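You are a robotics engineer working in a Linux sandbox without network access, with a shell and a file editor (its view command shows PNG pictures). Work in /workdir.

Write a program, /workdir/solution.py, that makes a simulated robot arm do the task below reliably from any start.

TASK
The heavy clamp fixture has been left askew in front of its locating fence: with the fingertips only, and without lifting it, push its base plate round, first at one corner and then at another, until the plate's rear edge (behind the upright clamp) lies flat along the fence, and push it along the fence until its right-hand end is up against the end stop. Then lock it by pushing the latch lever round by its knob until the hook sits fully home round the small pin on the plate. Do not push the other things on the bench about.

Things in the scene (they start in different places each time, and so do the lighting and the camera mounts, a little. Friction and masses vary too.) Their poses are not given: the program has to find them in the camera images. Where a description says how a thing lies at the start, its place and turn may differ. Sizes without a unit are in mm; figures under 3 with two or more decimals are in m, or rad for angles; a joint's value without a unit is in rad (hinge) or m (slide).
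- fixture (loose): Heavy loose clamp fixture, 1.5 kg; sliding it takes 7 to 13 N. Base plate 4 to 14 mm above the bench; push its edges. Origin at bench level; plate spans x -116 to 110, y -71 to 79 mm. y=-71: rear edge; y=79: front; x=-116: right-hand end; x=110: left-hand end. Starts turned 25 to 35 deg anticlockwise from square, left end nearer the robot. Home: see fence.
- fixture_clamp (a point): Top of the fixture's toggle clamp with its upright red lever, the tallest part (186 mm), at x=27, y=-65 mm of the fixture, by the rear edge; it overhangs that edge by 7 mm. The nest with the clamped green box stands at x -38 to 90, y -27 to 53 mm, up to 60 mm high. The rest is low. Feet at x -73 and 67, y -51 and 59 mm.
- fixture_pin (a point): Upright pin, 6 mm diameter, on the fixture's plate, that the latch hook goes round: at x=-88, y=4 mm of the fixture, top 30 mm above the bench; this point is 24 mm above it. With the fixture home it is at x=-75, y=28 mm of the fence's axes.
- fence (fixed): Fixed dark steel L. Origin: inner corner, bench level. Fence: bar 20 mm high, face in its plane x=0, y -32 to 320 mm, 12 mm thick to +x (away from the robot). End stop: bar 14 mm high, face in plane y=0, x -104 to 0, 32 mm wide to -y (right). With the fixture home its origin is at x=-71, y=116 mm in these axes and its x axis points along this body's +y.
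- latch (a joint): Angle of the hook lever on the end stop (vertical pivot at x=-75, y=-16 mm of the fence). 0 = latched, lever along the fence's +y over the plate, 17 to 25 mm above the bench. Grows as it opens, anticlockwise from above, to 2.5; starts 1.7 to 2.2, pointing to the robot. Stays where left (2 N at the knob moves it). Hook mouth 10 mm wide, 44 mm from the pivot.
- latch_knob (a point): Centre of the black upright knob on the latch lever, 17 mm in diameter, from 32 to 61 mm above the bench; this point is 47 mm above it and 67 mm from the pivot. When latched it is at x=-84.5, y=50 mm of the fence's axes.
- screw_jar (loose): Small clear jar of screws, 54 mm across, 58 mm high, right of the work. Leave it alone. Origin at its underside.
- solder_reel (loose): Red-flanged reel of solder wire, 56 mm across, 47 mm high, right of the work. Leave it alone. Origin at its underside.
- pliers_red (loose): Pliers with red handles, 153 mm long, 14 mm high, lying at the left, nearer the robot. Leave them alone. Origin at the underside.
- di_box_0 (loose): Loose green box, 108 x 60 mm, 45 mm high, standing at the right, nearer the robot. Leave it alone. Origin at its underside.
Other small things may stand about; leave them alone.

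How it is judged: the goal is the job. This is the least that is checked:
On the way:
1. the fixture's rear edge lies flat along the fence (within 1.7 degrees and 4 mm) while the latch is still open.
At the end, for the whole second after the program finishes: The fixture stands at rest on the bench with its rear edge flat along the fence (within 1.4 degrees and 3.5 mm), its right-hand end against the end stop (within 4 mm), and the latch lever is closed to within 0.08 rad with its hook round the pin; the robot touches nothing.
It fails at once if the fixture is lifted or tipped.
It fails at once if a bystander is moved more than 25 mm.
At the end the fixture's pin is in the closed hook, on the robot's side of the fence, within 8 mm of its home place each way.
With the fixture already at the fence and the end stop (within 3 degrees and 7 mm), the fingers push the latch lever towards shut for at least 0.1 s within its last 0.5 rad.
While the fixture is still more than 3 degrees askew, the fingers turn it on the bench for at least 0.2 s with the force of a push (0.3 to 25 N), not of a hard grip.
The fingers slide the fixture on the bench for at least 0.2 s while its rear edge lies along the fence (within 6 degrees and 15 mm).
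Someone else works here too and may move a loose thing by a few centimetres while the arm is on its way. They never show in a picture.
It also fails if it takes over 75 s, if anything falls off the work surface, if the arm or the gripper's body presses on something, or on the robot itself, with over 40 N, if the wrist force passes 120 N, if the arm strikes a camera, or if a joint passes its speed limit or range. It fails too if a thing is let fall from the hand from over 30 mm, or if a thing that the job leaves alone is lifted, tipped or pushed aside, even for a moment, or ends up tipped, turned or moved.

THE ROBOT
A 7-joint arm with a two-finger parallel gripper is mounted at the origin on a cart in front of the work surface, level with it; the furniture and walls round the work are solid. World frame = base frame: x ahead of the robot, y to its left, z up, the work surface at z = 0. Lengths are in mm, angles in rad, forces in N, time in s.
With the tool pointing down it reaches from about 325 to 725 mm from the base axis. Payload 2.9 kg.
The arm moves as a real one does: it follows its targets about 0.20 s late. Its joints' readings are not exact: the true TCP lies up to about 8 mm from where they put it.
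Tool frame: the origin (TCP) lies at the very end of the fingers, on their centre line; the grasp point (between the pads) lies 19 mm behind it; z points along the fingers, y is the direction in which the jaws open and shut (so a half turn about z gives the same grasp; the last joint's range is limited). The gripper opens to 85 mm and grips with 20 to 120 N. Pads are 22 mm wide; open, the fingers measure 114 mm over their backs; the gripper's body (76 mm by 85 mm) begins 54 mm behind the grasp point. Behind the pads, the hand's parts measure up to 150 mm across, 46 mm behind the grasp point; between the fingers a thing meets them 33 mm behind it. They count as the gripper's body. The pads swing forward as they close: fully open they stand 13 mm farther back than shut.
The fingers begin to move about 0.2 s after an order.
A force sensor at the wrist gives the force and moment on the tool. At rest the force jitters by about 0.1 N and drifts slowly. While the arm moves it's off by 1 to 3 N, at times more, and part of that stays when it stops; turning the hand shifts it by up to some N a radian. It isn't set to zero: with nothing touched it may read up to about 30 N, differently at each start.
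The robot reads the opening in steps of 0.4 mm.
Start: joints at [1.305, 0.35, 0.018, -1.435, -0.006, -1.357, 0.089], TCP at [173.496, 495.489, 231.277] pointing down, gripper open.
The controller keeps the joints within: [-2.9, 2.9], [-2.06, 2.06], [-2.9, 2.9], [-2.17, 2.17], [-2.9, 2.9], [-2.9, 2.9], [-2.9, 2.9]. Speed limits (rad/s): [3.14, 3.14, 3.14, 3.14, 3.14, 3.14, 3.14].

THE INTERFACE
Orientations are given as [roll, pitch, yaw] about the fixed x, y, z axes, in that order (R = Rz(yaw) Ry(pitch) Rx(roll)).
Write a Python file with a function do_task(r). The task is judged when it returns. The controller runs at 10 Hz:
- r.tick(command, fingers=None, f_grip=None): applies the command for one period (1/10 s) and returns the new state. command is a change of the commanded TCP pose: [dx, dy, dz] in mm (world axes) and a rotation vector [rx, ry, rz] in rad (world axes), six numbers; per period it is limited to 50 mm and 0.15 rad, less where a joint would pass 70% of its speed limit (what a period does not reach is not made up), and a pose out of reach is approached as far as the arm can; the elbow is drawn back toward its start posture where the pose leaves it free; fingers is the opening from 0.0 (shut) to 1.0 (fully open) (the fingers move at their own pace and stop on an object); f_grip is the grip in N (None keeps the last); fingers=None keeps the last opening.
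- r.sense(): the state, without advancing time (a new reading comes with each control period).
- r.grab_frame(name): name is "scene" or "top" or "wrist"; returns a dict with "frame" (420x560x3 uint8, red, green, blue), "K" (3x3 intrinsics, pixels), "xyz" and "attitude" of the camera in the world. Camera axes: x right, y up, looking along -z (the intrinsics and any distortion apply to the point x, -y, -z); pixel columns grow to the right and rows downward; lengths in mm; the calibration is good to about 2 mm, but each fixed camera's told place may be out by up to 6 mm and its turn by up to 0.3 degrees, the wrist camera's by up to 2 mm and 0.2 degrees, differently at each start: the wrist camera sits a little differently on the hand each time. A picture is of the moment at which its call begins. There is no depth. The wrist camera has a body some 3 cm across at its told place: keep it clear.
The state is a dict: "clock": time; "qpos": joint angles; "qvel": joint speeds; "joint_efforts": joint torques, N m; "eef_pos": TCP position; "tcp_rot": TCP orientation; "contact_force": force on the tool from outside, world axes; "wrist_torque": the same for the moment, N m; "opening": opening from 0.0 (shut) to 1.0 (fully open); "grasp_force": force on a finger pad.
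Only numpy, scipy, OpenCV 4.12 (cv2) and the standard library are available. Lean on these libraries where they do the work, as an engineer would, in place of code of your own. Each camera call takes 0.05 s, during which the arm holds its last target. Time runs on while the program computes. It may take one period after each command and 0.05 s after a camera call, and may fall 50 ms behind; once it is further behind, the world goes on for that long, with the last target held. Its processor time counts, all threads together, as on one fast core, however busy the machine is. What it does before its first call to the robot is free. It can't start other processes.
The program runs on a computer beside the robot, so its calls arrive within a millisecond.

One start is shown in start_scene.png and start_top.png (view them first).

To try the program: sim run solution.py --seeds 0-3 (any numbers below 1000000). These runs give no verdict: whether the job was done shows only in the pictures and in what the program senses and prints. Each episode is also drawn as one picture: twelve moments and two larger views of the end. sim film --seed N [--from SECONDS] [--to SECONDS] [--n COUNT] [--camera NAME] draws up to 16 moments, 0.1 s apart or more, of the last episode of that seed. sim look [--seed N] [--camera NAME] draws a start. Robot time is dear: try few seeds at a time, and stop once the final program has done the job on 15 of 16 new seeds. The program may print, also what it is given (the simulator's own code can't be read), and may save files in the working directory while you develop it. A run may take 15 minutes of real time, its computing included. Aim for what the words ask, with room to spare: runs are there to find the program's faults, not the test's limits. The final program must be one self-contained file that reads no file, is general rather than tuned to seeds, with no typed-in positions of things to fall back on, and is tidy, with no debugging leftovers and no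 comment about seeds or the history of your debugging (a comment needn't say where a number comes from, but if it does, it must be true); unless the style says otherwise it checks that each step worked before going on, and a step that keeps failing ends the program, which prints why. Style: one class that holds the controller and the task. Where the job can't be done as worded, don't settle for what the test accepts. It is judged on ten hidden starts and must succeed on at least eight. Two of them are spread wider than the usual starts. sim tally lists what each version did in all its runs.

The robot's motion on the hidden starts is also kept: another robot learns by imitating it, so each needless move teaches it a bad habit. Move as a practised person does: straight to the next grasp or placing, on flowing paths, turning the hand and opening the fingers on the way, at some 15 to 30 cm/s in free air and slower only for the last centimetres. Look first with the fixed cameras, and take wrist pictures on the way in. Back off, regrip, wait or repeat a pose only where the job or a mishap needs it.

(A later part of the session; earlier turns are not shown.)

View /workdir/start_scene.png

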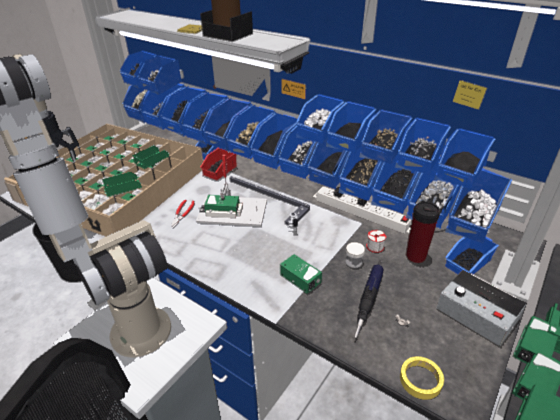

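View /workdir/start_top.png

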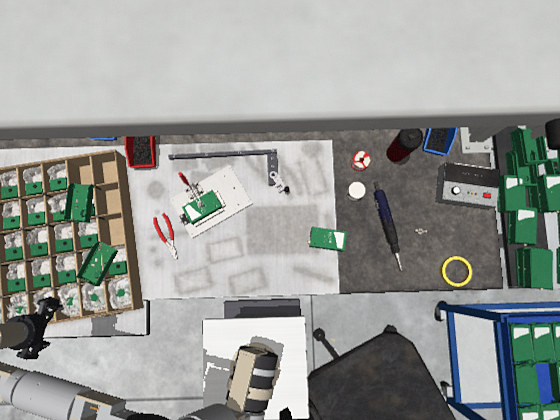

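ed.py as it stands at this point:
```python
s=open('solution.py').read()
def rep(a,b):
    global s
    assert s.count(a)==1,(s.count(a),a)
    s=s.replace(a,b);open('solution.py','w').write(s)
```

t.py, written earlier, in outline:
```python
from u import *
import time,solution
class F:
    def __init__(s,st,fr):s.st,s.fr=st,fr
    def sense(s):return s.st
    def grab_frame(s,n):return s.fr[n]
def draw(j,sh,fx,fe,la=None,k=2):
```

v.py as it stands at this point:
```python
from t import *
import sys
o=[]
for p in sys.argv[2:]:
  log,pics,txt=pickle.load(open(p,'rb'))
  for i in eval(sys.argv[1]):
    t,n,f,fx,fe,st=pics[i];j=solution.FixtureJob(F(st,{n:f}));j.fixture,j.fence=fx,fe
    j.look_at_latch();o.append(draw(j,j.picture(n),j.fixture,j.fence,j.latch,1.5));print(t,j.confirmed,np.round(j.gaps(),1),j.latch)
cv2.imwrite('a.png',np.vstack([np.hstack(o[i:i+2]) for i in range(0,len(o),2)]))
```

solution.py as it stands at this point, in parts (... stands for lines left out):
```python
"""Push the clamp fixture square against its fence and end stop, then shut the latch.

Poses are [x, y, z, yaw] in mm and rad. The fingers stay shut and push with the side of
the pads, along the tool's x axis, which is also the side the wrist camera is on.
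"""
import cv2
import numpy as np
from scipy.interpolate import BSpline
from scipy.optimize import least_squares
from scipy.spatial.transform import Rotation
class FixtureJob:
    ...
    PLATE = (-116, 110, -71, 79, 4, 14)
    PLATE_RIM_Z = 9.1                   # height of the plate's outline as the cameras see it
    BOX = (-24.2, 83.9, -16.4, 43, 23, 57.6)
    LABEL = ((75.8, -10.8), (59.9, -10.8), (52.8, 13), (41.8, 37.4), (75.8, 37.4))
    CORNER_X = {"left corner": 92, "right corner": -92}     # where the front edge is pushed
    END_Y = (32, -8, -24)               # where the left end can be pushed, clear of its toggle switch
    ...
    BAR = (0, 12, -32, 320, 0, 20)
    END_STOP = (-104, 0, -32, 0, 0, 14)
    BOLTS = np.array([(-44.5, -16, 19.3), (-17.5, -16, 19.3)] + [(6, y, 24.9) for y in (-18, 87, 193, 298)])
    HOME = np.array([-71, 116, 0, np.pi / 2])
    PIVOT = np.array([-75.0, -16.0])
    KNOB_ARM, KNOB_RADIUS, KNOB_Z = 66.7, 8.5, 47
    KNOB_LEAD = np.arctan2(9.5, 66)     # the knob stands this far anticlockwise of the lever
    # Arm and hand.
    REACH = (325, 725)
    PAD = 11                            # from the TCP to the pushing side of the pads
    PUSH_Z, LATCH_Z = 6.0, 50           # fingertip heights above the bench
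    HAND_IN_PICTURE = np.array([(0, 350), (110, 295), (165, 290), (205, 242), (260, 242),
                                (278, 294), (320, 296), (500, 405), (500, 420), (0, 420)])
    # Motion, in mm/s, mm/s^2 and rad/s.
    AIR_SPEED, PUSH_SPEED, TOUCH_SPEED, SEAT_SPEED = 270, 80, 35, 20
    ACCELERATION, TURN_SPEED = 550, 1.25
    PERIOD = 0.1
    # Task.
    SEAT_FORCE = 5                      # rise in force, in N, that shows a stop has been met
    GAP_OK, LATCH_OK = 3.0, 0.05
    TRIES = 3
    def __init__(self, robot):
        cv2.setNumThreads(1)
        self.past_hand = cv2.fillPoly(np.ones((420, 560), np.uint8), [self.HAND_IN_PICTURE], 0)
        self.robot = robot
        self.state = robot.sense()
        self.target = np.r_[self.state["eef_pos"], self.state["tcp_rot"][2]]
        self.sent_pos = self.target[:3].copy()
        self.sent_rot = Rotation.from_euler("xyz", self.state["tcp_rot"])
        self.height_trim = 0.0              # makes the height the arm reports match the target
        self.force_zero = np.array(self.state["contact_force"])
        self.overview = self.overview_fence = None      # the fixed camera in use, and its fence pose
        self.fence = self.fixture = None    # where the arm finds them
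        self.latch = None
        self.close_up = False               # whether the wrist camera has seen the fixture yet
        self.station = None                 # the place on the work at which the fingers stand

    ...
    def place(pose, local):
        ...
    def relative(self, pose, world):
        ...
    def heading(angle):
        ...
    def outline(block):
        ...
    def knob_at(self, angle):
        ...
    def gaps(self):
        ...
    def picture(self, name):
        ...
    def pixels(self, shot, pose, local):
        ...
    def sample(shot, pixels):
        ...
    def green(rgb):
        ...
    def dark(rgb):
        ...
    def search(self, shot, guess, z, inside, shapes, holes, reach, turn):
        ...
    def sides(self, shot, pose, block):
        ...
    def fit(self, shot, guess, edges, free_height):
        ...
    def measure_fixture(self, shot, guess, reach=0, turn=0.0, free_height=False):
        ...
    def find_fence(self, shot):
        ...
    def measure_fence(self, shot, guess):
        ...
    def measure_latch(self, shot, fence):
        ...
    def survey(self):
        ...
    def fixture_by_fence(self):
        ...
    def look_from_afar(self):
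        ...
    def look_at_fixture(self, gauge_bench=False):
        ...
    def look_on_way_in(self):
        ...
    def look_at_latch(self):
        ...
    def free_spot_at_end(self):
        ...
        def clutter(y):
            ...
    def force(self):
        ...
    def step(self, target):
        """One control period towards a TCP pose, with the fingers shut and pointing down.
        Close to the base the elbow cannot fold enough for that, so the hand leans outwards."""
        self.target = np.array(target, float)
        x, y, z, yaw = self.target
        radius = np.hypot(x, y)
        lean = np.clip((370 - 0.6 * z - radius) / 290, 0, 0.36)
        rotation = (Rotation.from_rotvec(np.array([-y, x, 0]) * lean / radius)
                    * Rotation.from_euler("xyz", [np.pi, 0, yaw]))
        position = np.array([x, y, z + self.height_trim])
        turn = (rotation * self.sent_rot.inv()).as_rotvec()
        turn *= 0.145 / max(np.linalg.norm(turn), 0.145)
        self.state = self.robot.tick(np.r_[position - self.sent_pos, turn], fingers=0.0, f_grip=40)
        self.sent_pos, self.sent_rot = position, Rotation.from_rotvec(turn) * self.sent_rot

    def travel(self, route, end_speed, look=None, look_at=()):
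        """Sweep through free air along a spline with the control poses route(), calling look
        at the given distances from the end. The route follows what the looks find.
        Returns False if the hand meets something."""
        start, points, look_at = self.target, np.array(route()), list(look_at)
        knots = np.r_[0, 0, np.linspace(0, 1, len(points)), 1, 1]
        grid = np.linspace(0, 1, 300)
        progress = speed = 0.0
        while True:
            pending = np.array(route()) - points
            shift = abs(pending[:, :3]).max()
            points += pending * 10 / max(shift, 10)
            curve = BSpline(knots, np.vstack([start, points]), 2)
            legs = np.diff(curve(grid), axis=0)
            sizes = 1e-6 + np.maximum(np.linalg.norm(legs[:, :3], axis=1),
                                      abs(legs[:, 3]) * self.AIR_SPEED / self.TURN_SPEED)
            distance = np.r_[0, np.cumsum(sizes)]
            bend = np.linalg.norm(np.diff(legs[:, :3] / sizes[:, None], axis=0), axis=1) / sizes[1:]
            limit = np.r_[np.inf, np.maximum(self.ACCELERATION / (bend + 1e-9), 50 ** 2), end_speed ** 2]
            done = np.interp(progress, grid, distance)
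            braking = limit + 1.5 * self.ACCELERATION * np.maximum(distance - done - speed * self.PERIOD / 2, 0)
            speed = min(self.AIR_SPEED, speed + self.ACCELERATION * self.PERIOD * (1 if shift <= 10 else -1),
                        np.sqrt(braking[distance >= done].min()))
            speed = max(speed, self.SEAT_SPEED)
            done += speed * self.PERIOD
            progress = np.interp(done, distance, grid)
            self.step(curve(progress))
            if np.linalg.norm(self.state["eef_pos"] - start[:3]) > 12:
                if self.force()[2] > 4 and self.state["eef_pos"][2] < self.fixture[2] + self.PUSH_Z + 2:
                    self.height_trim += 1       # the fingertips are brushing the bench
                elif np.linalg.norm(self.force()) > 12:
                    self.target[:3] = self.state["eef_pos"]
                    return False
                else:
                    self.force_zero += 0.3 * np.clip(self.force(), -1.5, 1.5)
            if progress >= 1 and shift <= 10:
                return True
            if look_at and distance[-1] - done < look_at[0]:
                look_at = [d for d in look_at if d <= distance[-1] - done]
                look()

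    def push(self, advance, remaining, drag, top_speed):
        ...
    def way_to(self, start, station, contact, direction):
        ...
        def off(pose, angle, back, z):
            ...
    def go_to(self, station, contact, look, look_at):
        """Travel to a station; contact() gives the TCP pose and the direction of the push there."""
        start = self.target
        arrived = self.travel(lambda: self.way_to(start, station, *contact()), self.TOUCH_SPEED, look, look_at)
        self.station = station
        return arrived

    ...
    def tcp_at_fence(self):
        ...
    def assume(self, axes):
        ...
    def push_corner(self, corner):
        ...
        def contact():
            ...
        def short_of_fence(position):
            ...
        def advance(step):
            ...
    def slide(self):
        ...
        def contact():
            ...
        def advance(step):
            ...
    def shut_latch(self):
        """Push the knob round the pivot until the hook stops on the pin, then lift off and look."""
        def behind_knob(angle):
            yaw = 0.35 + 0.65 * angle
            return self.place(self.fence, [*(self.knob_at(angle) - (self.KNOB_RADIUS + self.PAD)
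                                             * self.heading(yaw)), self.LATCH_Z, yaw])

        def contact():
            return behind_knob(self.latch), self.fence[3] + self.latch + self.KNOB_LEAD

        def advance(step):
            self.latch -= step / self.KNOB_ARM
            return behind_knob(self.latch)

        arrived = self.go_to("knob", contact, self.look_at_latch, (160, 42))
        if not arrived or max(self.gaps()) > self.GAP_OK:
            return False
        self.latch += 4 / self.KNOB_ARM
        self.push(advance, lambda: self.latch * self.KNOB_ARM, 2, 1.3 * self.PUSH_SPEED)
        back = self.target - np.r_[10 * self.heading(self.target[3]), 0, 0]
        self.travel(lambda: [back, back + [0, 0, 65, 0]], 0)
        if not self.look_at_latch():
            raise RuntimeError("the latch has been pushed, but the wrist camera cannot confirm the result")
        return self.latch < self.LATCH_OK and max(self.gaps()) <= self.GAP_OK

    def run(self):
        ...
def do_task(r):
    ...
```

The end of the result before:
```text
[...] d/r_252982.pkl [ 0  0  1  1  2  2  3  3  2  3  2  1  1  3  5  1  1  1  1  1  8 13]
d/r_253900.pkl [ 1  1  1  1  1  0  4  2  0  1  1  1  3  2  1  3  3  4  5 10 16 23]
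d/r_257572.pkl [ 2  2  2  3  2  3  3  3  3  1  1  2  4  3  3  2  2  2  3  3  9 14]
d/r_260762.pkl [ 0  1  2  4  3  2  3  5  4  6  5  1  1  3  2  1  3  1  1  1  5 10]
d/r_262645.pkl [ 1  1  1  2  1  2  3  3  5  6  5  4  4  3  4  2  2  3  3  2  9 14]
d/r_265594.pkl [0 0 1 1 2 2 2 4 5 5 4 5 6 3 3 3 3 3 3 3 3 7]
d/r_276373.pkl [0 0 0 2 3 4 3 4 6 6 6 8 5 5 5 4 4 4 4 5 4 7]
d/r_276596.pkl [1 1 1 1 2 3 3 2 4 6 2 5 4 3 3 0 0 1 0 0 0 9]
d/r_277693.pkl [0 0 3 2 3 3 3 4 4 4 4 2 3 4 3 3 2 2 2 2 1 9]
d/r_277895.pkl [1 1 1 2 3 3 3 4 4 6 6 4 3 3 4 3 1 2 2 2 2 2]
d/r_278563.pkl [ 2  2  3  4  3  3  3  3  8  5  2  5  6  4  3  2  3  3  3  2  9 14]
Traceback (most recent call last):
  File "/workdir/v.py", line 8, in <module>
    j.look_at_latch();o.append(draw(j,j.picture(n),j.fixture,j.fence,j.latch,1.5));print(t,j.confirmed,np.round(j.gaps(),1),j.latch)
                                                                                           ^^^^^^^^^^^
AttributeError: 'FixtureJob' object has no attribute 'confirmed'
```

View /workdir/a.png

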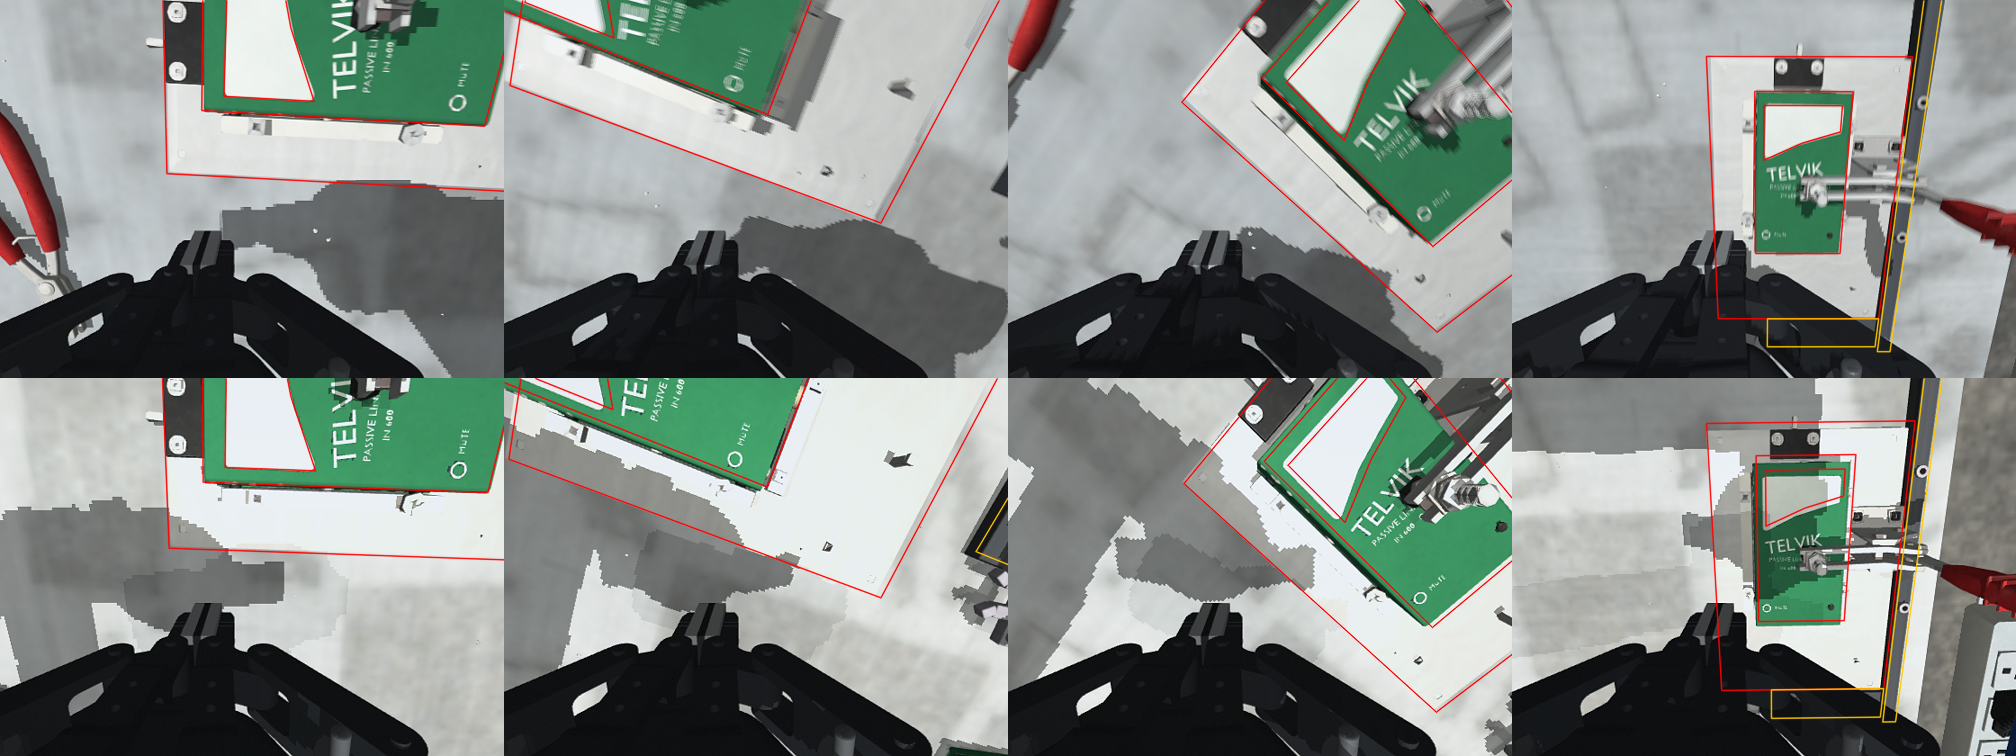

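```bash
cd /workdir; sed -i 's/j.confirmed,//' v.py; python3 - <<'E'
from ed import rep
rep('''            yaw = 0.35 + 0.65 * angle
            return self.place(self.fence, [*(self.knob_at(angle) - (self.KNOB_RADIUS + self.PAD)
                                             * self.heading(yaw)), self.LATCH_Z, yaw])
''','''            # The hand turns with the lever, so that the knob does not roll off the fingertips.
            yaw = np.clip(angle + self.KNOB_LEAD, 0.25, 2.1)
            back = self.PAD + np.sqrt(self.KNOB_RADIUS ** 2 - (self.CRADLE / 2) ** 2)
            return self.place(self.fence, [*(self.knob_at(angle) - back * self.heading(yaw)), self.LATCH_Z, yaw])
''')
rep('''        arrived = self.go_to("knob"''','''        arrived = self.go_to("knob"''')
rep('''        start = self.target
        arrived''','''        start = self.target
        self.opening = self.CRADLE / self.FULL_OPENING if station == "knob" else 0.0
        arrived''')
rep("fingers=0.0,","fingers=self.opening,")
rep("with the fingers shut and pointing down","with the fingers pointing down")
rep("        self.height_trim = 0.0 ","        self.opening = 0.0\n        self.height_trim = 0.0 ")
rep("    PUSH_Z, LATCH_Z =","    FULL_OPENING, CRADLE = 85, 9        # the fingers part a little to cradle the knob\n    PUSH_Z, LATCH_Z =")
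rep("The fingers stay shut and push with the side of\nthe pads,","The fingertips push with the side of the\npads,")
rep("(165, 290), (205, 242), (260, 242),","(155, 290), (197, 242), (268, 242),")
rep("(278, 294)","(292, 294)")
rep("2, 1.3 * self.PUSH_SPEED","2, self.PUSH_SPEED")
rep('''            if np.linalg.norm(self.state["eef_pos"] - start[:3]) > 12:
''','''            if self.state["clock"] > released:
''')
rep('''        progress = speed = 0.0
''','''        progress = speed = 0.0
        released = self.state["clock"] + 0.5    # by then the fingers have left what they last pushed
''')
rep('''        if not self.look_at_latch():
            raise''','''        if not self.look_at_latch() and self.latch < self.LATCH_OK:
            raise''')
E
cat solution.py dbg_tail.py > dev.py; rm d/r_*; sim run dev.py --seeds 11,13,1 | grep -v 'survey' | cut -c1-200 | awk '!/^    [0-9]\./'; cat > f.py <<'E'
from t import *
for p in sorted(glob.glob('d/r_*')):
  log,pics,txt=pickle.load(open(p,'rb'));T=[float(t.split()[0]) for t in txt if ' push ' in t]
  print(p,np.array([np.linalg.norm(l[2][:2]) for l in log if T[-1]-2.8<l[0]['clock']<T[-1]+.01]).round().astype(int),np.min([l[0]['qpos'] for l in log],0)[[3,6]])
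E
python3 f.py; rm a.png; python3 v.py '[-2,-1]' d/r_*
```

```text
seed 11: ran (20.81 s, 0.06 s of it while the program computed)
  peaks (forces smoothed over 0.04 s; joint_speed as a share of its limit): {'wrist_N': 22.84, 'joint_speed': 0.55}
  printed:
    11.31 look_from_afar True fx [596.754  22.511  -3.222   1.523] fe [ 659.735 -170.987   -3.222   -0.043] gaps [-0.2  0.8 74.3] latch 2.144 F [ 0.5 -0.3  0.1] tipz 10.3
    13.06 push True fx [596.754  22.511  -3.222   1.523] fe [ 659.735 -170.987   -3.222   -0.043] gaps [-0.2  0.8 74.3] latch 2.144 F [-2.4  9.9  1. ] tipz 6.2
    14.76 look_at_latch False fx [593.829 -52.019  -3.222   1.527] fe [ 659.735 -170.987   -3.222   -0.043] gaps [0. 0. 0.] latch 2.144 F [-0.5  0.6 -0.4] tipz 108.7
    15.41 look_at_latch False fx [593.056 -51.441  -3.222   1.523] fe [ 658.481 -170.675   -3.222   -0.047] gaps [-0. -0.  0.] latch 2.184 F [ 0.1 -0.4 -0.2] tipz 96.4
    18.66 push True fx [593.056 -51.441  -3.222   1.523] fe [ 658.481 -170.675   -3.222   -0.047] gaps [-0. -0.  0.] latch -0.163 F [-14.3   5.1  11.4] tipz 50.8
    19.46 look_at_latch True fx [591.859 -50.053  -3.222   1.511] fe [ 656.735 -170.119   -3.222   -0.05 ] gaps [-1.3  0.9  0. ] latch -0.027 F [-0.8  0.5 -0.1] tipz 107.9
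    Done: the fixture is home and latched.
    d/r_253900.pkl
seed 13: ran (20.52 s, 0.07 s of it while the program computed)
  peaks (forces smoothed over 0.04 s; joint_speed as a share of its limit): {'wrist_N': 23.21, 'joint_speed': 0.4}
  printed:
    11.02 look_from_afar True fx [575.365   5.66   -1.391   1.554] fe [ 641.921 -183.513   -1.391   -0.027] gaps [ 1.9 -0.6 70.9] latch 2.154 F [ 0.2  0.3 -0.4] tipz 10.1
    12.77 push True fx [575.365   5.66   -1.391   1.554] fe [ 641.921 -183.513   -1.391   -0.027] gaps [ 1.9 -0.6 70.9] latch 2.154 F [-2.4 11.1  1.8] tipz 6.0
    14.47 look_at_latch False fx [572.787 -64.81   -1.392   1.543] fe [ 639.991 -180.959   -1.391   -0.027] gaps [-0.7 -0.6 -1.8] latch 2.154 F [ 0.  -1.1 -0.5] tipz 108.9
    15.12 look_at_latch False fx [572.782 -64.05   -1.392   1.539] fe [ 639.461 -180.501   -1.391   -0.032] gaps [-0.7 -0.6 -1.8] latch 2.19 F [-0.7 -0.6 -0. ] tipz 96.1
    18.37 push True fx [572.782 -64.05   -1.392   1.539] fe [ 639.461 -180.501   -1.391   -0.032] gaps [-0.7 -0.6 -1.8] latch -0.162 F [-10.8   2.3   8. ] tipz 50.8
    19.17 look_at_latch True fx [571.734 -64.72   -1.393   1.533] fe [ 639.289 -182.954   -1.391   -0.029] gaps [-1.1  1.  -0.4] latch -0.026 F [-0.6  1.2  0.2] tipz 108.2
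    Done: the fixture is home and latched.
    d/r_276741.pkl
seed 1: ran (21.36 s, 0.06 s of it while the program computed)
  peaks (forces smoothed over 0.04 s; joint_speed as a share of its limit): {'wrist_N': 23.73, 'joint_speed': 0.45}
  printed:
    11.86 look_from_afar True fx [584.537  -0.41   -2.031   1.624] fe [ 664.491 -172.984   -2.031    0.055] gaps [-0.8 -0.4 60.6] latch 1.973 F [-0.4  0.3  0.3] tipz 9.0
    13.71 push True fx [584.537  -0.41   -2.031   1.624] fe [ 664.491 -172.984   -2.031    0.055] gaps [-0.8 -0.4 60.6] latch 1.973 F [-2.6 12.6  2.8] tipz 5.7
    15.41 look_at_latch False fx [587.529 -65.19   -2.033   1.62 ] fe [ 663.372 -175.776   -2.031    0.051] gaps [-1.1 -0.7 -1.8] latch 1.973 F [ 1.  -0.1  1. ] tipz 108.8
    16.06 look_at_latch False fx [586.848 -65.231  -2.033   1.62 ] fe [ 662.704 -175.808   -2.031    0.051] gaps [-1.1 -0.7 -1.8] latch 2.0 F [ 0.  -0.8 -0.8] tipz 93.6
    19.21 push True fx [586.848 -65.231  -2.033   1.62 ] fe [ 662.704 -175.808   -2.031    0.051] gaps [-1.1 -0.7 -1.8] latch -0.177 F [-11.4   0.9   8.2] tipz 50.3
    20.01 look_at_latch True fx [586.954 -63.478  -2.033   1.607] fe [ 663.127 -174.284   -2.031    0.051] gaps [-2.1  1.1 -2.5] latch -0.034 F [-0.9 -0.4  0.2] tipz 107.8
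    Done: the fixture is home and latched.
    d/r_276373.pkl
seed 1 drawn, picture: /workdir/pics/film_35_1.png
seed 11 drawn, picture: /workdir/pics/film_35_11.png
seed 13 drawn, picture: /workdir/pics/film_35_13.png
3 run
d/r_253900.pkl [ 1  0  0  0  0  1  3  2  2  2  3  5  4  5  4  4  3  6  6  7  4  4  4  5  3  4 10 15] [-2.007 -2.366]
d/r_276373.pkl [ 1  0  0  1  1  3  3  3  4  4  4  3  4  3  3  3  3  3  3  4  6  4  4  4  4  4  7 11] [-2.049 -2.474]
d/r_276741.pkl [ 1  1  1  1  2  3  2  2  1  2  1  3  1  1  2  2  1  1  3  2  4  2  2  3  3  1  7 11] [-2.07  -2.424]
15.4083 [-0. -0.  0.] 2.1835016024286333
19.4583 [-1.3  0.9  0. ] -0.027062197698931614
16.0583 [-1.1 -0.7 -1.8] 1.9996741947584662
20.0083 [-2.1  1.1 -2.5] -0.03424402572992066
15.1167 [-0.7 -0.6 -1.8] 2.1899353999267706
19.1667 [-1.1  1.  -0.4] -0.02612281403267686
```

View /workdir/a.png

```bash
cd /workdir; sed -n '1,62p;225,$p' solution.py
```

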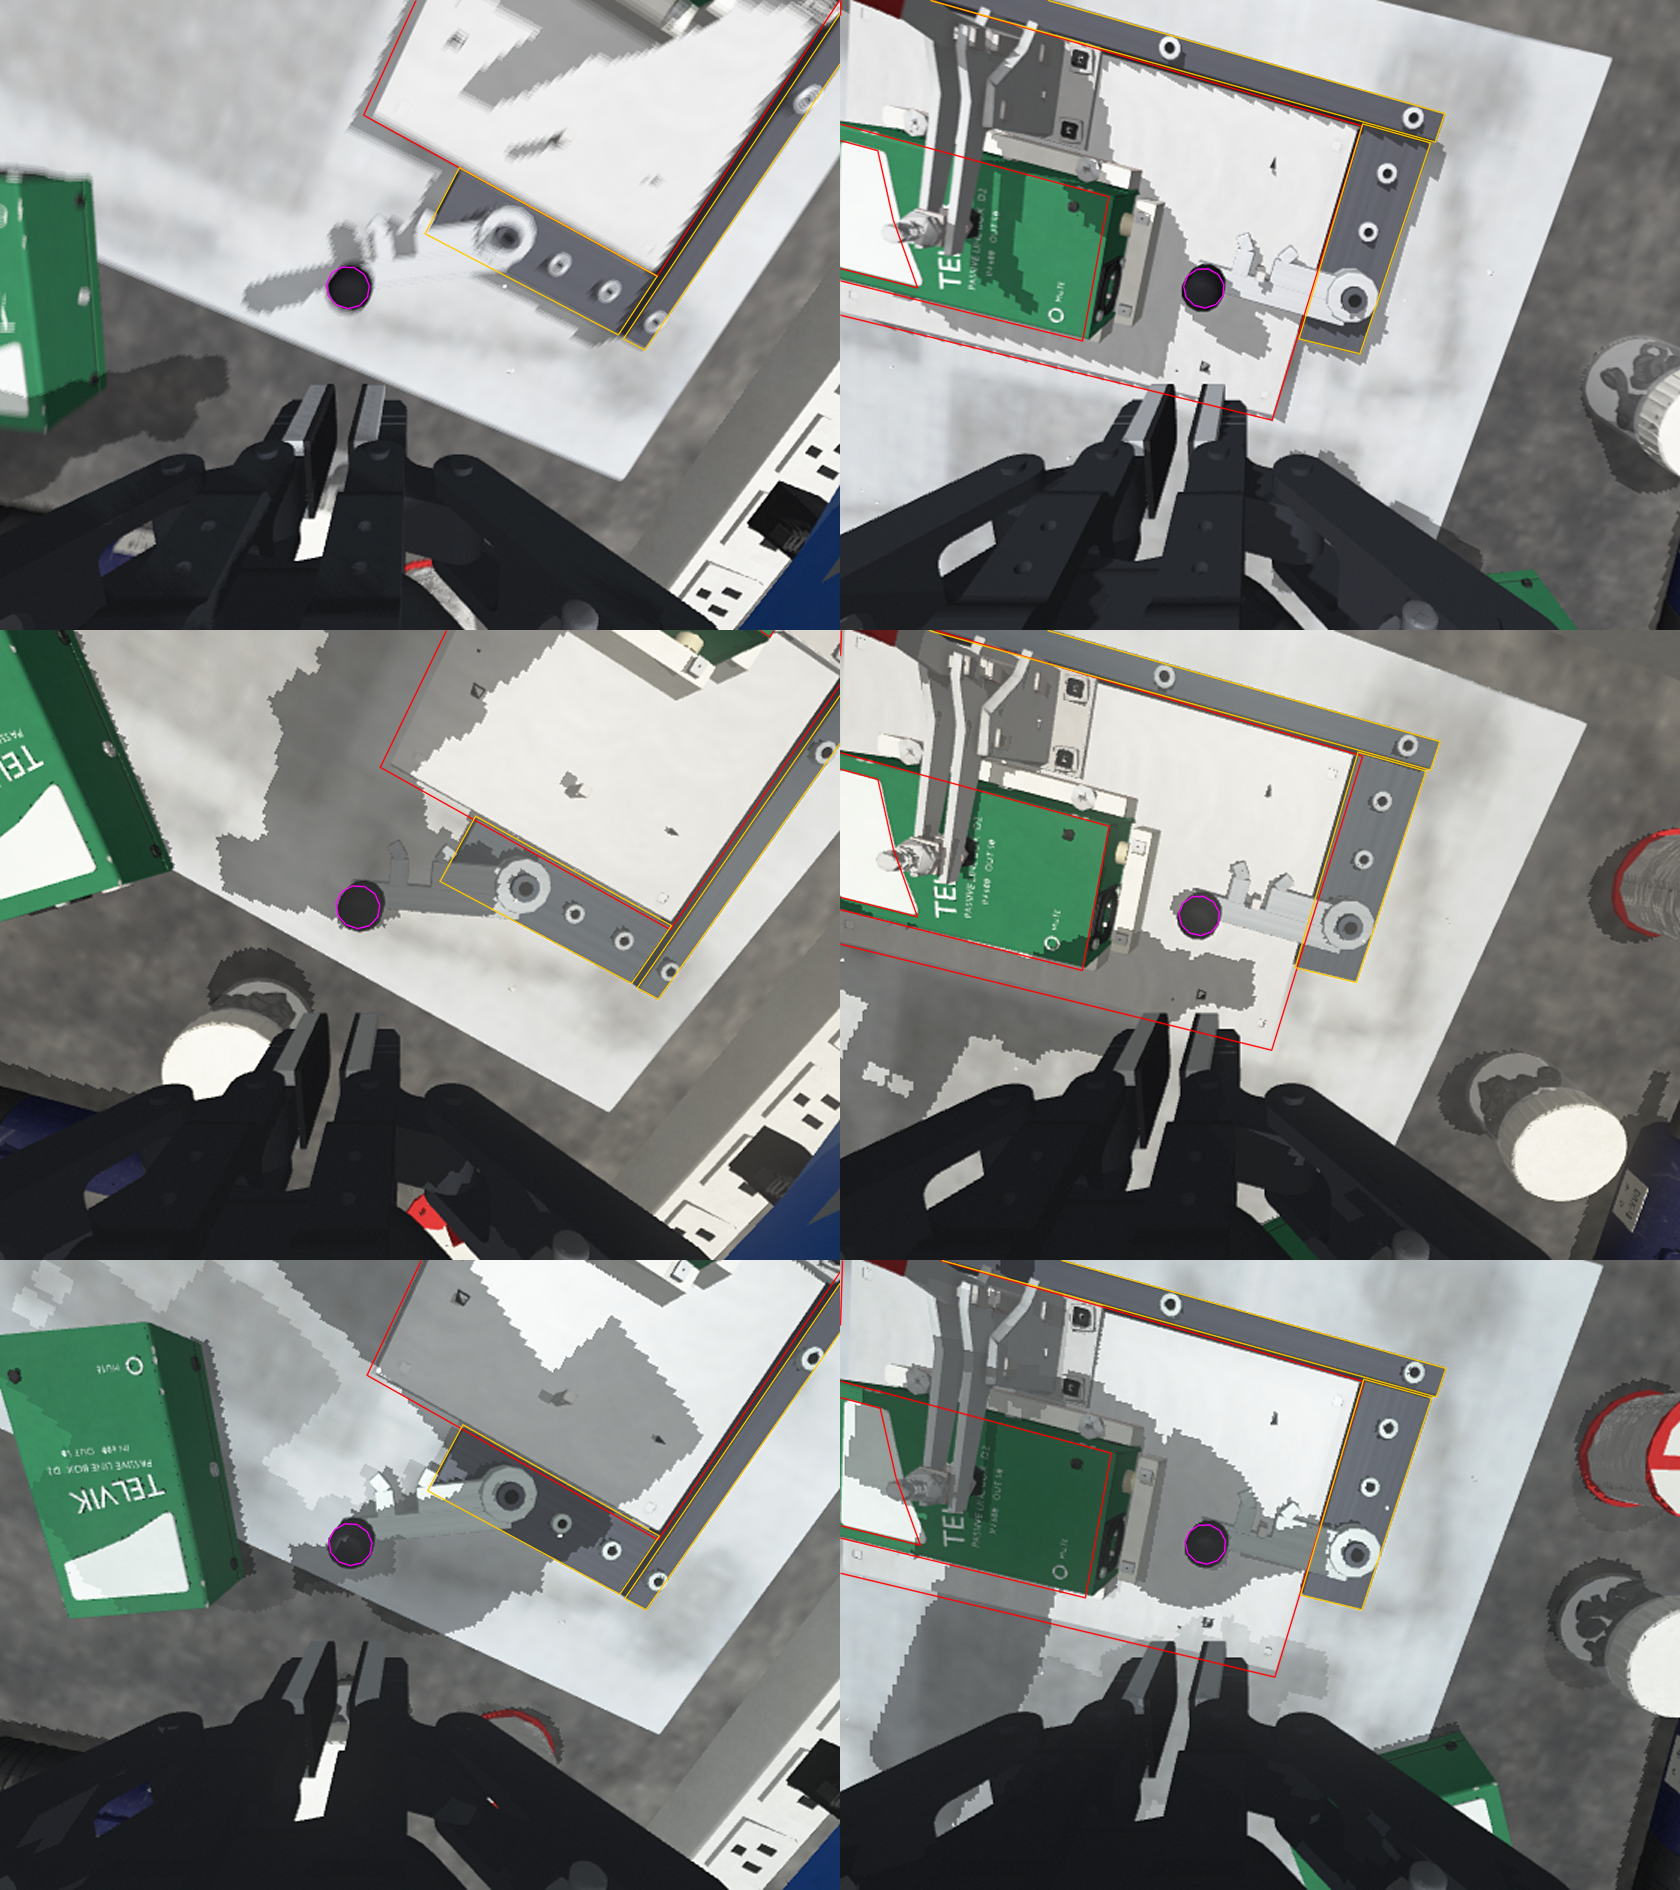

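```text
"""Push the clamp fixture square against its fence and end stop, then shut the latch.

Poses are [x, y, z, yaw] in mm and rad. The fingertips push with the side of the
pads, along the tool's x axis, which is also the side the wrist camera is on.
"""
import cv2
import numpy as np
from scipy.interpolate import BSpline
from scipy.optimize import least_squares
from scipy.spatial.transform import Rotation


class FixtureJob:
    """Camera measurements, arm controller and task."""

    # Fixture, in its own axes. Blocks are (x0, x1, y0, y1, z0, z1).
    PLATE = (-116, 110, -71, 79, 4, 14)
    PLATE_RIM_Z = 9.1                   # height of the plate's outline as the cameras see it
    BOX = (-24.2, 83.9, -16.4, 43, 23, 57.6)
    LABEL = ((75.8, -10.8), (59.9, -10.8), (52.8, 13), (41.8, 37.4), (75.8, 37.4))
    CORNER_X = {"left corner": 92, "right corner": -92}     # where the front edge is pushed
    END_Y = (32, -8, -24)               # where the left end can be pushed, clear of its toggle switch
    # Fence and latch, in the fence's axes.
    BAR = (0, 12, -32, 320, 0, 20)
    END_STOP = (-104, 0, -32, 0, 0, 14)
    BOLTS = np.array([(-44.5, -16, 19.3), (-17.5, -16, 19.3)] + [(6, y, 24.9) for y in (-18, 87, 193, 298)])
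    HOME = np.array([-71, 116, 0, np.pi / 2])
    PIVOT = np.array([-75.0, -16.0])
    KNOB_ARM, KNOB_RADIUS, KNOB_Z = 66.7, 8.5, 47
    KNOB_LEAD = np.arctan2(9.5, 66)     # the knob stands this far anticlockwise of the lever
    # Arm and hand.
    REACH = (325, 725)
    PAD = 11                            # from the TCP to the pushing side of the pads
    FULL_OPENING, CRADLE = 85, 9        # the fingers part a little to cradle the knob
    PUSH_Z, LATCH_Z = 6.0, 50           # fingertip heights above the bench
    HAND_IN_PICTURE = np.array([(0, 350), (110, 295), (155, 290), (197, 242), (268, 242),
                                (292, 294), (320, 296), (500, 405), (500, 420), (0, 420)])
    # Motion, in mm/s, mm/s^2 and rad/s.
    AIR_SPEED, PUSH_SPEED, TOUCH_SPEED, SEAT_SPEED = 270, 80, 35, 20
    ACCELERATION, TURN_SPEED = 550, 1.25
    PERIOD = 0.1
    # Task.
    SEAT_FORCE = 5                      # rise in force, in N, that shows a stop has been met
    GAP_OK, LATCH_OK = 3.0, 0.05
    TRIES = 3

    def __init__(self, robot):
        cv2.setNumThreads(1)
        self.past_hand = cv2.fillPoly(np.ones((420, 560), np.uint8), [self.HAND_IN_PICTURE], 0)
        self.robot = robot
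        self.state = robot.sense()
        self.target = np.r_[self.state["eef_pos"], self.state["tcp_rot"][2]]
        self.sent_pos = self.target[:3].copy()
        self.sent_rot = Rotation.from_euler("xyz", self.state["tcp_rot"])
        self.opening = 0.0
        self.height_trim = 0.0              # makes the height the arm reports match the target
        self.force_zero = np.array(self.state["contact_force"])
        self.overview = self.overview_fence = None      # the fixed camera in use, and its fence pose
        self.fence = self.fixture = None    # where the arm finds them
        self.latch = None
        self.close_up = False               # whether the wrist camera has seen the fixture yet
        self.station = None                 # the place on the work at which the fingers stand

    def find_fence(self, shot):
        """The fence's pose from its dark outline, anywhere in the arm's reach, or None."""
        blocks = (self.BAR, self.END_STOP)
        centred = np.array([np.mean(self.REACH), -np.mean(self.BAR[2:4]), 0, 0])
        guess = self.search(shot, centred, 12, lambda rgb: self.dark(rgb) > 0,
                            [self.outline(block) for block in blocks], [], 220, 0.28)
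        edges = [(a, b, block[4] if facing else block[5], self.dark)
                 for block in blocks for a, b, facing in self.sides(shot, guess, block)]
        pose, support = self.fit(shot, guess, edges, False)
        return pose if support > 450 else None

    def measure_fence(self, shot, guess):
        """The fence's pose from its ring-shaped bolt heads in a close picture, or None."""
        cell, half, reach = 0.5, 11, 24
        grid = cell * np.dstack(np.meshgrid(*[np.arange(-half - reach, half + reach + 1)] * 2, [0]))
        radius = np.linalg.norm(grid[reach:-reach, reach:-reach], axis=2)
        ring = np.interp(radius, [1.5, 2.7, 3.8, 5], [0, 1, 1, 0.3]).astype(np.float32)
        bolts, spots = [], []
        for bolt in self.BOLTS:
            rgb, seen = self.sample(shot, self.pixels(shot, guess, bolt + grid))
            _, score, _, at = cv2.minMaxLoc(cv2.matchTemplate(rgb[..., 1], ring, cv2.TM_CCOEFF_NORMED))
            if score > 0.5 and seen[at[1]:, at[0]:][:len(ring), :len(ring)].all():
                bolts.append(bolt[:2])
                spots.append(bolt[:2] + cell * np.subtract(at, reach))
        if len(bolts) < 2:
            return None
        found = least_squares(
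            lambda d: np.r_[(self.place(np.insert(d, 2, 0), bolts) - spots).ravel(), 40 * d[2]],
            np.zeros(3))
        return self.place(guess, np.insert(found.x, 2, 0)) if abs(found.fun).max() < 2 else None

    def measure_latch(self, shot, fence):
        """The lever's angle from its black knob, or None."""
        angles = np.arange(-0.15, 2.6, 0.01)
        spokes = self.heading(np.linspace(0, 2 * np.pi, 16, endpoint=False))
        spots = self.knob_at(angles)[:, None] + np.vstack([r * spokes for r in (3, 6, 8, 12, 15)])
        rgb, seen = self.sample(shot, self.pixels(shot, fence, np.insert(spots, 2, self.KNOB_Z, 2)))
        black = np.clip((0.6 - rgb.max(2)) / 0.45, 0, 1)
        score = (black[:, :48].mean(1) - black[:, 48:].mean(1)) * seen[:, :48].all(1)
        if score.max() < 0.2:
            return None
        weight = np.maximum(score - 0.6 * score.max(), 0) * (abs(angles - angles[score.argmax()]) < 0.2)
        return np.average(angles, weights=weight)

    # ------------------------------------------------------------------- looks

    def survey(self):
        """Find fence, fixture and latch with a fixed camera."""
        for name in ("top", "scene"):
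            shot = self.picture(name)
            fence = self.find_fence(shot)
            if fence is None:
                continue
            in_front = self.place(fence, [-150, 190, 0, np.pi / 2 + np.radians(30)])
            fixture = self.measure_fixture(shot, in_front, 110, 0.4)
            latch = self.measure_latch(shot, fence)
            if fixture is not None and latch is not None:
                self.overview, self.overview_fence = name, fence
                self.fence, self.fixture, self.latch = fence, fixture, latch
                return
        raise RuntimeError("the fixed cameras do not show the fence, the fixture and the latch")

    def fixture_by_fence(self):
        """The fixture's pose in the fence's axes from the fixed camera, or None."""
        guess = self.place(self.overview_fence, self.relative(self.fence, self.fixture))
        seen = self.measure_fixture(self.picture(self.overview), guess, 60, 0.2)
        return None if seen is None else self.relative(self.overview_fence, seen)

    def look_from_afar(self):
        seen = self.fixture_by_fence()
        if seen is not None:
            self.fixture = self.place(self.fence, seen)
        return seen is not None

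    def look_at_fixture(self, gauge_bench=False):
        """Wrist picture of the fixture; from its apparent size it can also gauge the bench's height."""
        seen = self.measure_fixture(self.picture("wrist"), self.fixture, 70, 0.28, gauge_bench)
        if seen is None or abs(seen[2]) > 15:
            return False
        self.fixture, self.fence = seen, np.r_[self.fence[:2], seen[2], self.fence[3]]
        return True

    def look_on_way_in(self):
        """Find the fixture as the arm will meet it, and place the fence from it. A small change
        between wrist pictures is the arm's own error; after a large one, look at both afresh."""
        before = self.fixture
        if not self.look_at_fixture(gauge_bench=True):
            return
        shift = self.fixture - before
        if not self.close_up or np.hypot(*shift[:2]) > 6:
            seen = self.fixture_by_fence()
            shift = np.zeros(4) if seen is None else self.fixture - self.place(self.fence, seen)
        self.fence, self.close_up = self.fence + shift * [1, 1, 0, 0], True

    def look_at_latch(self):
        """Wrist picture of fence, fixture and latch. Returns whether it showed all three."""
        shot = self.picture("wrist")
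        fence = self.measure_fence(shot, self.fence)
        if fence is None:
            return False
        self.fixture = self.place(fence, self.relative(self.fence, self.fixture))
        self.fence = fence
        fixture = self.measure_fixture(shot, self.fixture, 45, 0.16)
        if fixture is not None:
            self.fixture = fixture
        latch = self.measure_latch(shot, fence)
        if latch is not None:
            self.latch = latch
        return fixture is not None and latch is not None

    def free_spot_at_end(self):
        """Where along the plate's left end the fingers can come down beside nothing else."""
        shot = self.picture(self.overview)
        pose = self.place(self.overview_fence, self.relative(self.fence, self.fixture))
        footprint = np.dstack(np.meshgrid(self.PLATE[1] + np.arange(8, 50), np.arange(-20, 21), [10]))

        def clutter(y):
            rgb, _ = self.sample(shot, self.pixels(shot, pose, footprint + [0, y, 0]))
            return np.sum(np.ptp(rgb, axis=2) > 0.3)

        return min(self.END_Y, key=clutter)

    # ------------------------------------------------------------------ motion

    def force(self):
        return self.state["contact_force"] - self.force_zero

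    def step(self, target):
        """One control period towards a TCP pose, with the fingers pointing down.
        Close to the base the elbow cannot fold enough for that, so the hand leans outwards."""
        self.target = np.array(target, float)
        x, y, z, yaw = self.target
        radius = np.hypot(x, y)
        lean = np.clip((370 - 0.6 * z - radius) / 290, 0, 0.36)
        rotation = (Rotation.from_rotvec(np.array([-y, x, 0]) * lean / radius)
                    * Rotation.from_euler("xyz", [np.pi, 0, yaw]))
        position = np.array([x, y, z + self.height_trim])
        turn = (rotation * self.sent_rot.inv()).as_rotvec()
        turn *= 0.145 / max(np.linalg.norm(turn), 0.145)
        self.state = self.robot.tick(np.r_[position - self.sent_pos, turn], fingers=self.opening, f_grip=40)
        self.sent_pos, self.sent_rot = position, Rotation.from_rotvec(turn) * self.sent_rot

    def travel(self, route, end_speed, look=None, look_at=()):
        """Sweep through free air along a spline with the control poses route(), calling look
        at the given distances from the end. The route follows what the looks find.
        Returns False if the hand meets something."""
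        start, points, look_at = self.target, np.array(route()), list(look_at)
        knots = np.r_[0, 0, np.linspace(0, 1, len(points)), 1, 1]
        grid = np.linspace(0, 1, 300)
        progress = speed = 0.0
        released = self.state["clock"] + 0.5    # by then the fingers have left what they last pushed
        while True:
            pending = np.array(route()) - points
            shift = abs(pending[:, :3]).max()
            points += pending * 10 / max(shift, 10)
            curve = BSpline(knots, np.vstack([start, points]), 2)
            legs = np.diff(curve(grid), axis=0)
            sizes = 1e-6 + np.maximum(np.linalg.norm(legs[:, :3], axis=1),
                                      abs(legs[:, 3]) * self.AIR_SPEED / self.TURN_SPEED)
            distance = np.r_[0, np.cumsum(sizes)]
            bend = np.linalg.norm(np.diff(legs[:, :3] / sizes[:, None], axis=0), axis=1) / sizes[1:]
            limit = np.r_[np.inf, np.maximum(self.ACCELERATION / (bend + 1e-9), 50 ** 2), end_speed ** 2]
            done = np.interp(progress, grid, distance)
            braking = limit + 1.5 * self.ACCELERATION * np.maximum(distance - done - speed * self.PERIOD / 2, 0)
            speed = min(self.AIR_SPEED, speed + self.ACCELERATION * self.PERIOD * (1 if shift <= 10 else -1),
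                        np.sqrt(braking[distance >= done].min()))
            speed = max(speed, self.SEAT_SPEED)
            done += speed * self.PERIOD
            progress = np.interp(done, distance, grid)
            self.step(curve(progress))
            if self.state["clock"] > released:
                if self.force()[2] > 4 and self.state["eef_pos"][2] < self.fixture[2] + self.PUSH_Z + 2:
                    self.height_trim += 1       # the fingertips are brushing the bench
                elif np.linalg.norm(self.force()) > 12:
                    self.target[:3] = self.state["eef_pos"]
                    return False
                else:
                    self.force_zero += 0.3 * np.clip(self.force(), -1.5, 1.5)
            if progress >= 1 and shift <= 10:
                return True
            if look_at and distance[-1] - done < look_at[0]:
                look_at = [d for d in look_at if d <= distance[-1] - done]
                look()

    def push(self, advance, remaining, drag, top_speed):
        """Push on until the work stops the fingers. advance(mm) gives the next TCP pose,
        remaining() the distance to the expected stop and drag the force expected on the way.
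        Returns whether it stopped there."""
        speed, travelled, height = self.TOUCH_SPEED, 0.0, self.target[2]
        jammed, seated = drag + 18, False
        while not seated and remaining() > -35 and np.linalg.norm(self.force()) < jammed:
            wanted = np.clip(self.SEAT_SPEED + 4 * remaining(), self.SEAT_SPEED, top_speed)
            speed = min(wanted, speed + (20 if travelled > 10 else 0))
            travelled += speed * self.PERIOD
            target = advance(speed * self.PERIOD)
            direction = (target - self.target)[:2]
            direction /= np.linalg.norm(direction)
            before = self.state["eef_pos"]
            # The arm dips as it pushes: give way upwards so as not to bear down on the work.
            target[2] = np.clip(self.target[2] + 0.05 * self.force()[2], height, height + 3)
            self.step(target)
            resistance = -self.force()[:2] @ direction
            if (self.state["eef_pos"] - before)[:2] @ direction > 0.7:
                drag += 0.2 * (resistance - drag) * (resistance > 1.5)
            else:
                seated = resistance > drag + self.SEAT_FORCE and remaining() < 8
        # The target has run ahead of the stopped fingers: go on from where they are.
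        self.target[:2] = self.state["eef_pos"][:2]
        return seated

    def way_to(self, start, station, contact, direction):
        """Control poses from start, round the work, to just short of contact."""
        def off(pose, angle, back, z):
            return np.r_[pose[:2] - back * self.heading(angle), self.fixture[2] + z, pose[3]]

        if station == "knob":
            arrive = [off(contact, direction, back, z) for back, z in
                      ((22, 95), (22, self.LATCH_Z), (4, self.LATCH_Z))]
        else:
            arrive = [off(contact, direction, back, z) for back, z in
                      ((22, 45), (18, self.PUSH_Z), (4, self.PUSH_Z))]
        if self.station is None:
            return [off(contact, direction, 45, 130)] + arrive[1:]
        here, height = self.station, start[2] - self.fixture[2]
        pushed = start[3] - np.pi * (here == "left end")
        leave = [off(start, pushed, 14, height + 2), off(start, pushed, 22, max(height, 45))]
        between = []
        if "knob" in (here, station):
            leave[1][2] = arrive[0][2] = self.fixture[2] + 105
            if "left end" in (here, station):
                between = [self.place(self.fixture, [20, 70, 105, 0])]          # in front of the clamp
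        elif here != station and "left end" in (here, station):
            between = [self.place(self.fixture, [145, 115, 45, -0.3])]          # round the front left corner
        return leave + between + arrive

    def go_to(self, station, contact, look, look_at):
        """Travel to a station; contact() gives the TCP pose and the direction of the push there."""
        start = self.target
        self.opening = self.CRADLE / self.FULL_OPENING if station == "knob" else 0.0
        arrived = self.travel(lambda: self.way_to(start, station, *contact()), self.TOUCH_SPEED, look, look_at)
        self.station = station
        return arrived

    # -------------------------------------------------------------------- task

    def tcp_at_fence(self):
        return self.relative(self.fence, self.target)

    def assume(self, axes):
        """Take the fixture to be home in these axes, as a push has just felt it to be."""
        pose = self.relative(self.fence, self.fixture)
        pose[axes] = self.HOME[axes]
        self.fixture = self.place(self.fence, pose)

    def push_corner(self, corner):
        """Push the front edge at one corner until the rear edge behind it meets the fence."""
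        def contact():
            pose = self.place(self.fixture, [self.CORNER_X[corner], self.PLATE[3] + self.PAD,
                                             self.PUSH_Z, -np.pi / 2])
            return pose, pose[3]

        def short_of_fence(position):
            return self.HOME[0] - self.PLATE[3] - self.PAD - self.relative(self.fence, position)[0]

        def advance(step):
            nonlocal since_look, at_look, direction
            left = short_of_fence(self.target)
            if corner == "left corner" and since_look > 26:
                position = self.state["eef_pos"]
                if self.look_at_fixture(gauge_bench=True):
                    at_look = short_of_fence(position)
                since_look = 0
            since_look += step
            if np.linalg.norm(self.force()) < 2.5:
                self.height_trim += 0.2 * np.clip(self.target[2] - self.state["eef_pos"][2], -4, 4)
            skew = self.fixture[3] - self.fence[3] - self.HOME[3]
            normal = self.fence[3] + skew * np.clip(left / max(at_look, 1), 0, 1)
            # Bearing left turns the plate more and brings its right end in less.
            bearing = np.clip(0.3 + 0.02 * (14 - self.gaps()[1]), -0.2, 0.4) if corner == "left corner" else 0
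            direction += np.clip(normal + bearing - direction, -0.08, 0.08)
            return self.target + np.r_[step * self.heading(direction), 0,
                                       np.clip(normal - self.target[3], -0.05, 0.05)]

        if corner == "left corner":
            arrived = self.go_to(corner, contact, self.look_on_way_in, (150, 95, 50, 20))
        else:
            arrived = self.go_to(corner, contact, self.look_at_fixture, (170,))
        if not (arrived and self.close_up):
            return False
        since_look, at_look, direction = -10, short_of_fence(self.target), self.target[3]
        seated = self.push(advance, lambda: short_of_fence(self.target), 7, self.PUSH_SPEED)
        if corner == "left corner":
            self.look_at_fixture(gauge_bench=True)
        elif seated:
            self.assume([0, 3])
        return seated

    def slide(self):
        """Push the left end, leaning the plate lightly on the fence, until it meets the end stop."""
        spot = self.free_spot_at_end()

        def contact():
            pose = self.place(self.fixture, [self.PLATE[1] + self.PAD, spot, self.PUSH_Z, 0])
            return pose, pose[3] - np.pi

        def advance(step):
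            inwards = np.clip(0.08 * (3 + self.force()[:2] @ self.heading(self.fence[3])), -0.4, 0.4)
            return self.place(self.fence, self.tcp_at_fence() + [inwards, -step, 0, 0])

        arrived = self.go_to("left end", contact, self.look_at_fixture, (200,))
        self.look_from_afar()
        if not arrived or max(self.gaps()[:2]) > self.GAP_OK + 1:
            return False
        seated = self.push(advance, lambda: self.tcp_at_fence()[1] - self.HOME[1] - self.PLATE[1] - self.PAD,
                           13, self.PUSH_SPEED)
        if seated:
            self.assume([0, 1, 3])
        else:
            self.look_from_afar()
        return seated

    def shut_latch(self):
        """Push the knob round the pivot until the hook stops on the pin, then lift off and look."""
        def behind_knob(angle):
            # The hand turns with the lever, so that the knob does not roll off the fingertips.
            yaw = np.clip(angle + self.KNOB_LEAD, 0.25, 2.1)
            back = self.PAD + np.sqrt(self.KNOB_RADIUS ** 2 - (self.CRADLE / 2) ** 2)
            return self.place(self.fence, [*(self.knob_at(angle) - back * self.heading(yaw)), self.LATCH_Z, yaw])

        def contact():
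            return behind_knob(self.latch), self.fence[3] + self.latch + self.KNOB_LEAD

        def advance(step):
            self.latch -= step / self.KNOB_ARM
            return behind_knob(self.latch)

        arrived = self.go_to("knob", contact, self.look_at_latch, (160, 42))
        if not arrived or max(self.gaps()) > self.GAP_OK:
            return False
        self.latch += 4 / self.KNOB_ARM
        self.push(advance, lambda: self.latch * self.KNOB_ARM, 2, self.PUSH_SPEED)
        back = self.target - np.r_[10 * self.heading(self.target[3]), 0, 0]
        self.travel(lambda: [back, back + [0, 0, 65, 0]], 0)
        if not self.look_at_latch() and self.latch < self.LATCH_OK:
            raise RuntimeError("the latch has been pushed, but the wrist camera cannot confirm the result")
        return self.latch < self.LATCH_OK and max(self.gaps()) <= self.GAP_OK

    def run(self):
        steps = [("turn the plate at its left corner", lambda: self.push_corner("left corner")),
                 ("square the plate at its right corner", lambda: self.push_corner("right corner")),
                 ("slide the plate to the end stop", self.slide),
                 ("shut the latch", self.shut_latch)]
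        failures = [0] * len(steps)
        index = 0
        try:
            self.survey()
            while index < len(steps):
                name, step = steps[index]
                if step():
                    index += 1
                    continue
                failures[index] += 1
                why = "could not %s (gaps: left %.1f, right %.1f, end %.1f mm)" % (name, *self.gaps())
                if failures[index] == self.TRIES or self.state["clock"] > 62:
                    raise RuntimeError(why)
                print("Trying again:", why)
                # Each of the first three steps closes one gap: go back to the first that is open.
                index = min([index] + [i for i, gap in enumerate(self.gaps()) if gap > self.GAP_OK])
            print("Done: the fixture is home and latched.")
        except RuntimeError as error:
            print("Stopped:", error)


def do_task(r):
    FixtureJob(r).run()
```

```bash
cd /workdir; python3 - <<'E'
from ed import rep
rep("((22, 95), (22, self.LATCH_Z)","((14, 95), (14, self.LATCH_Z)")
rep('''        guess = self.search(shot, centred, 12, lambda rgb: self.dark(rgb) > 0,
                            [self.outline(block) for block in blocks], [], 220, 0.28)
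''','''        eye = self.relative(centred, shot["xyz"])
        silhouettes = [cv2.convexHull(np.vstack([self.outline(block) - z * eye[:2] / eye[2] for z in block[4:]])
                                      .astype(np.float32))[:, 0] for block in blocks]
        guess = self.search(shot, centred, 0, lambda rgb: self.dark(rgb) > 0, silhouettes, [], 220, 0.28)
''')
rep("support > 450","support > 330")
rep("drag, top_speed)","drag)");rep("self.SEAT_SPEED, top_speed)","self.SEAT_SPEED, self.PUSH_SPEED)")
rep(", 7, self.PUSH_SPEED)",", drag=7)");rep(", 2, self.PUSH_SPEED)",", drag=2)")
rep('''        seated = self.push(advance, lambda: self.tcp_at_fence()[1] - self.HOME[1] - self.PLATE[1] - self.PAD,
                           13, self.PUSH_SPEED)''','''        home = self.HOME[1] + self.PLATE[1] + self.PAD
        seated = self.push(advance, lambda: self.tcp_at_fence()[1] - home, drag=13)''')
rep('''        back = self.target - np.r_[10 * self.heading(self.target[3]), 0, 0]
        self.travel(lambda: [back, back + [0, 0, 65, 0]], 0)
''','''        self.lift_off()
''')
rep('''        pushed = start[3] - np.pi * (here == "left end")
''','''        pushed = self.push_direction(start)
''')
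rep('''    def way_to(''','''    def push_direction(self, pose):
        """At the left end the hand is turned about, which keeps the camera away from the clamp."""
        return pose[3] - np.pi * (self.station == "left end")

    def lift_off(self):
        back = self.target - np.r_[10 * self.heading(self.push_direction(self.target)), 0, 0]
        self.travel(lambda: [back, back + [0, 0, 65, 0]], 0)

    def way_to(''')
rep('''            print("Stopped:", error)
''','''            print("Stopped:", error)
            if self.station is not None and self.target[2] < self.LATCH_Z + 20:
                self.lift_off()
''')
rep('''pads, along the tool's x axis, which is also the side the wrist camera is on.''','''pads, along the tool's x axis; the wrist camera is on its +x side.''')
rep('''            self.fixture = self.place(self.fence, seen)
        return seen is not None
''','''            self.fixture = self.place(self.fence, seen)
''')
E
cat > t4.py <<'E'
from t import *
for p in sorted(glob.glob('d/p0*')):
    st,fr=pickle.load(open(p,'rb'));j=solution.FixtureJob(F(st,fr));j.survey();fe=j.fence;g=np.array(j.gaps());r=[]
    f=fr['top'];im=f['frame'].copy()
    for behind in (30,20,12,6,-25):
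        v1=int(proj(f,[712,50,0])[1]);v2=int(proj(f,j.place(fe,[behind,150,20]))[1])
        f['frame']=im.copy()
        if v2>v1:f['frame'][v2-v1:v2]=im[:v1]
        k=solution.FixtureJob(F(st,fr))
        try:k.survey();r.append('%s %.1f'%(k.overview[0],abs(np.array(k.gaps())-g).max()))
        except RuntimeError:r.append('FAIL')
    print(j.overview,g.round(),r)
E
OMP_NUM_THREADS=1 python3 t4.py
```

```text
top [137.  14.  80.] ['t 0.0', 't 0.0', 't 0.3', 't 2.2', 's 3.3']
top [130.  21.  52.] ['t 0.1', 't 0.1', 't 0.5', 's 2.2', 's 2.2']
top [140.  18.  61.] ['t 0.0', 't 0.5', 't 0.3', 't 0.6', 's 3.0']
top [131.  30.  48.] ['t 0.0', 't 0.0', 't 0.0', 't 0.3', 's 3.8']
Traceback (most recent call last):
  File "/workdir/t4.py", line 3, in <module>
    st,fr=pickle.load(open(p,'rb'));j=solution.FixtureJob(F(st,fr));j.survey();fe=j.fence;g=np.array(j.gaps());r=[]
                                                                    ~~~~~~~~^^
  File "/workdir/solution.py", line 288, in survey
    raise RuntimeError("the fixed cameras do not show the fence, the fixture and the latch")
RuntimeError: the fixed cameras do not show the fence, the fixture and the latch
```

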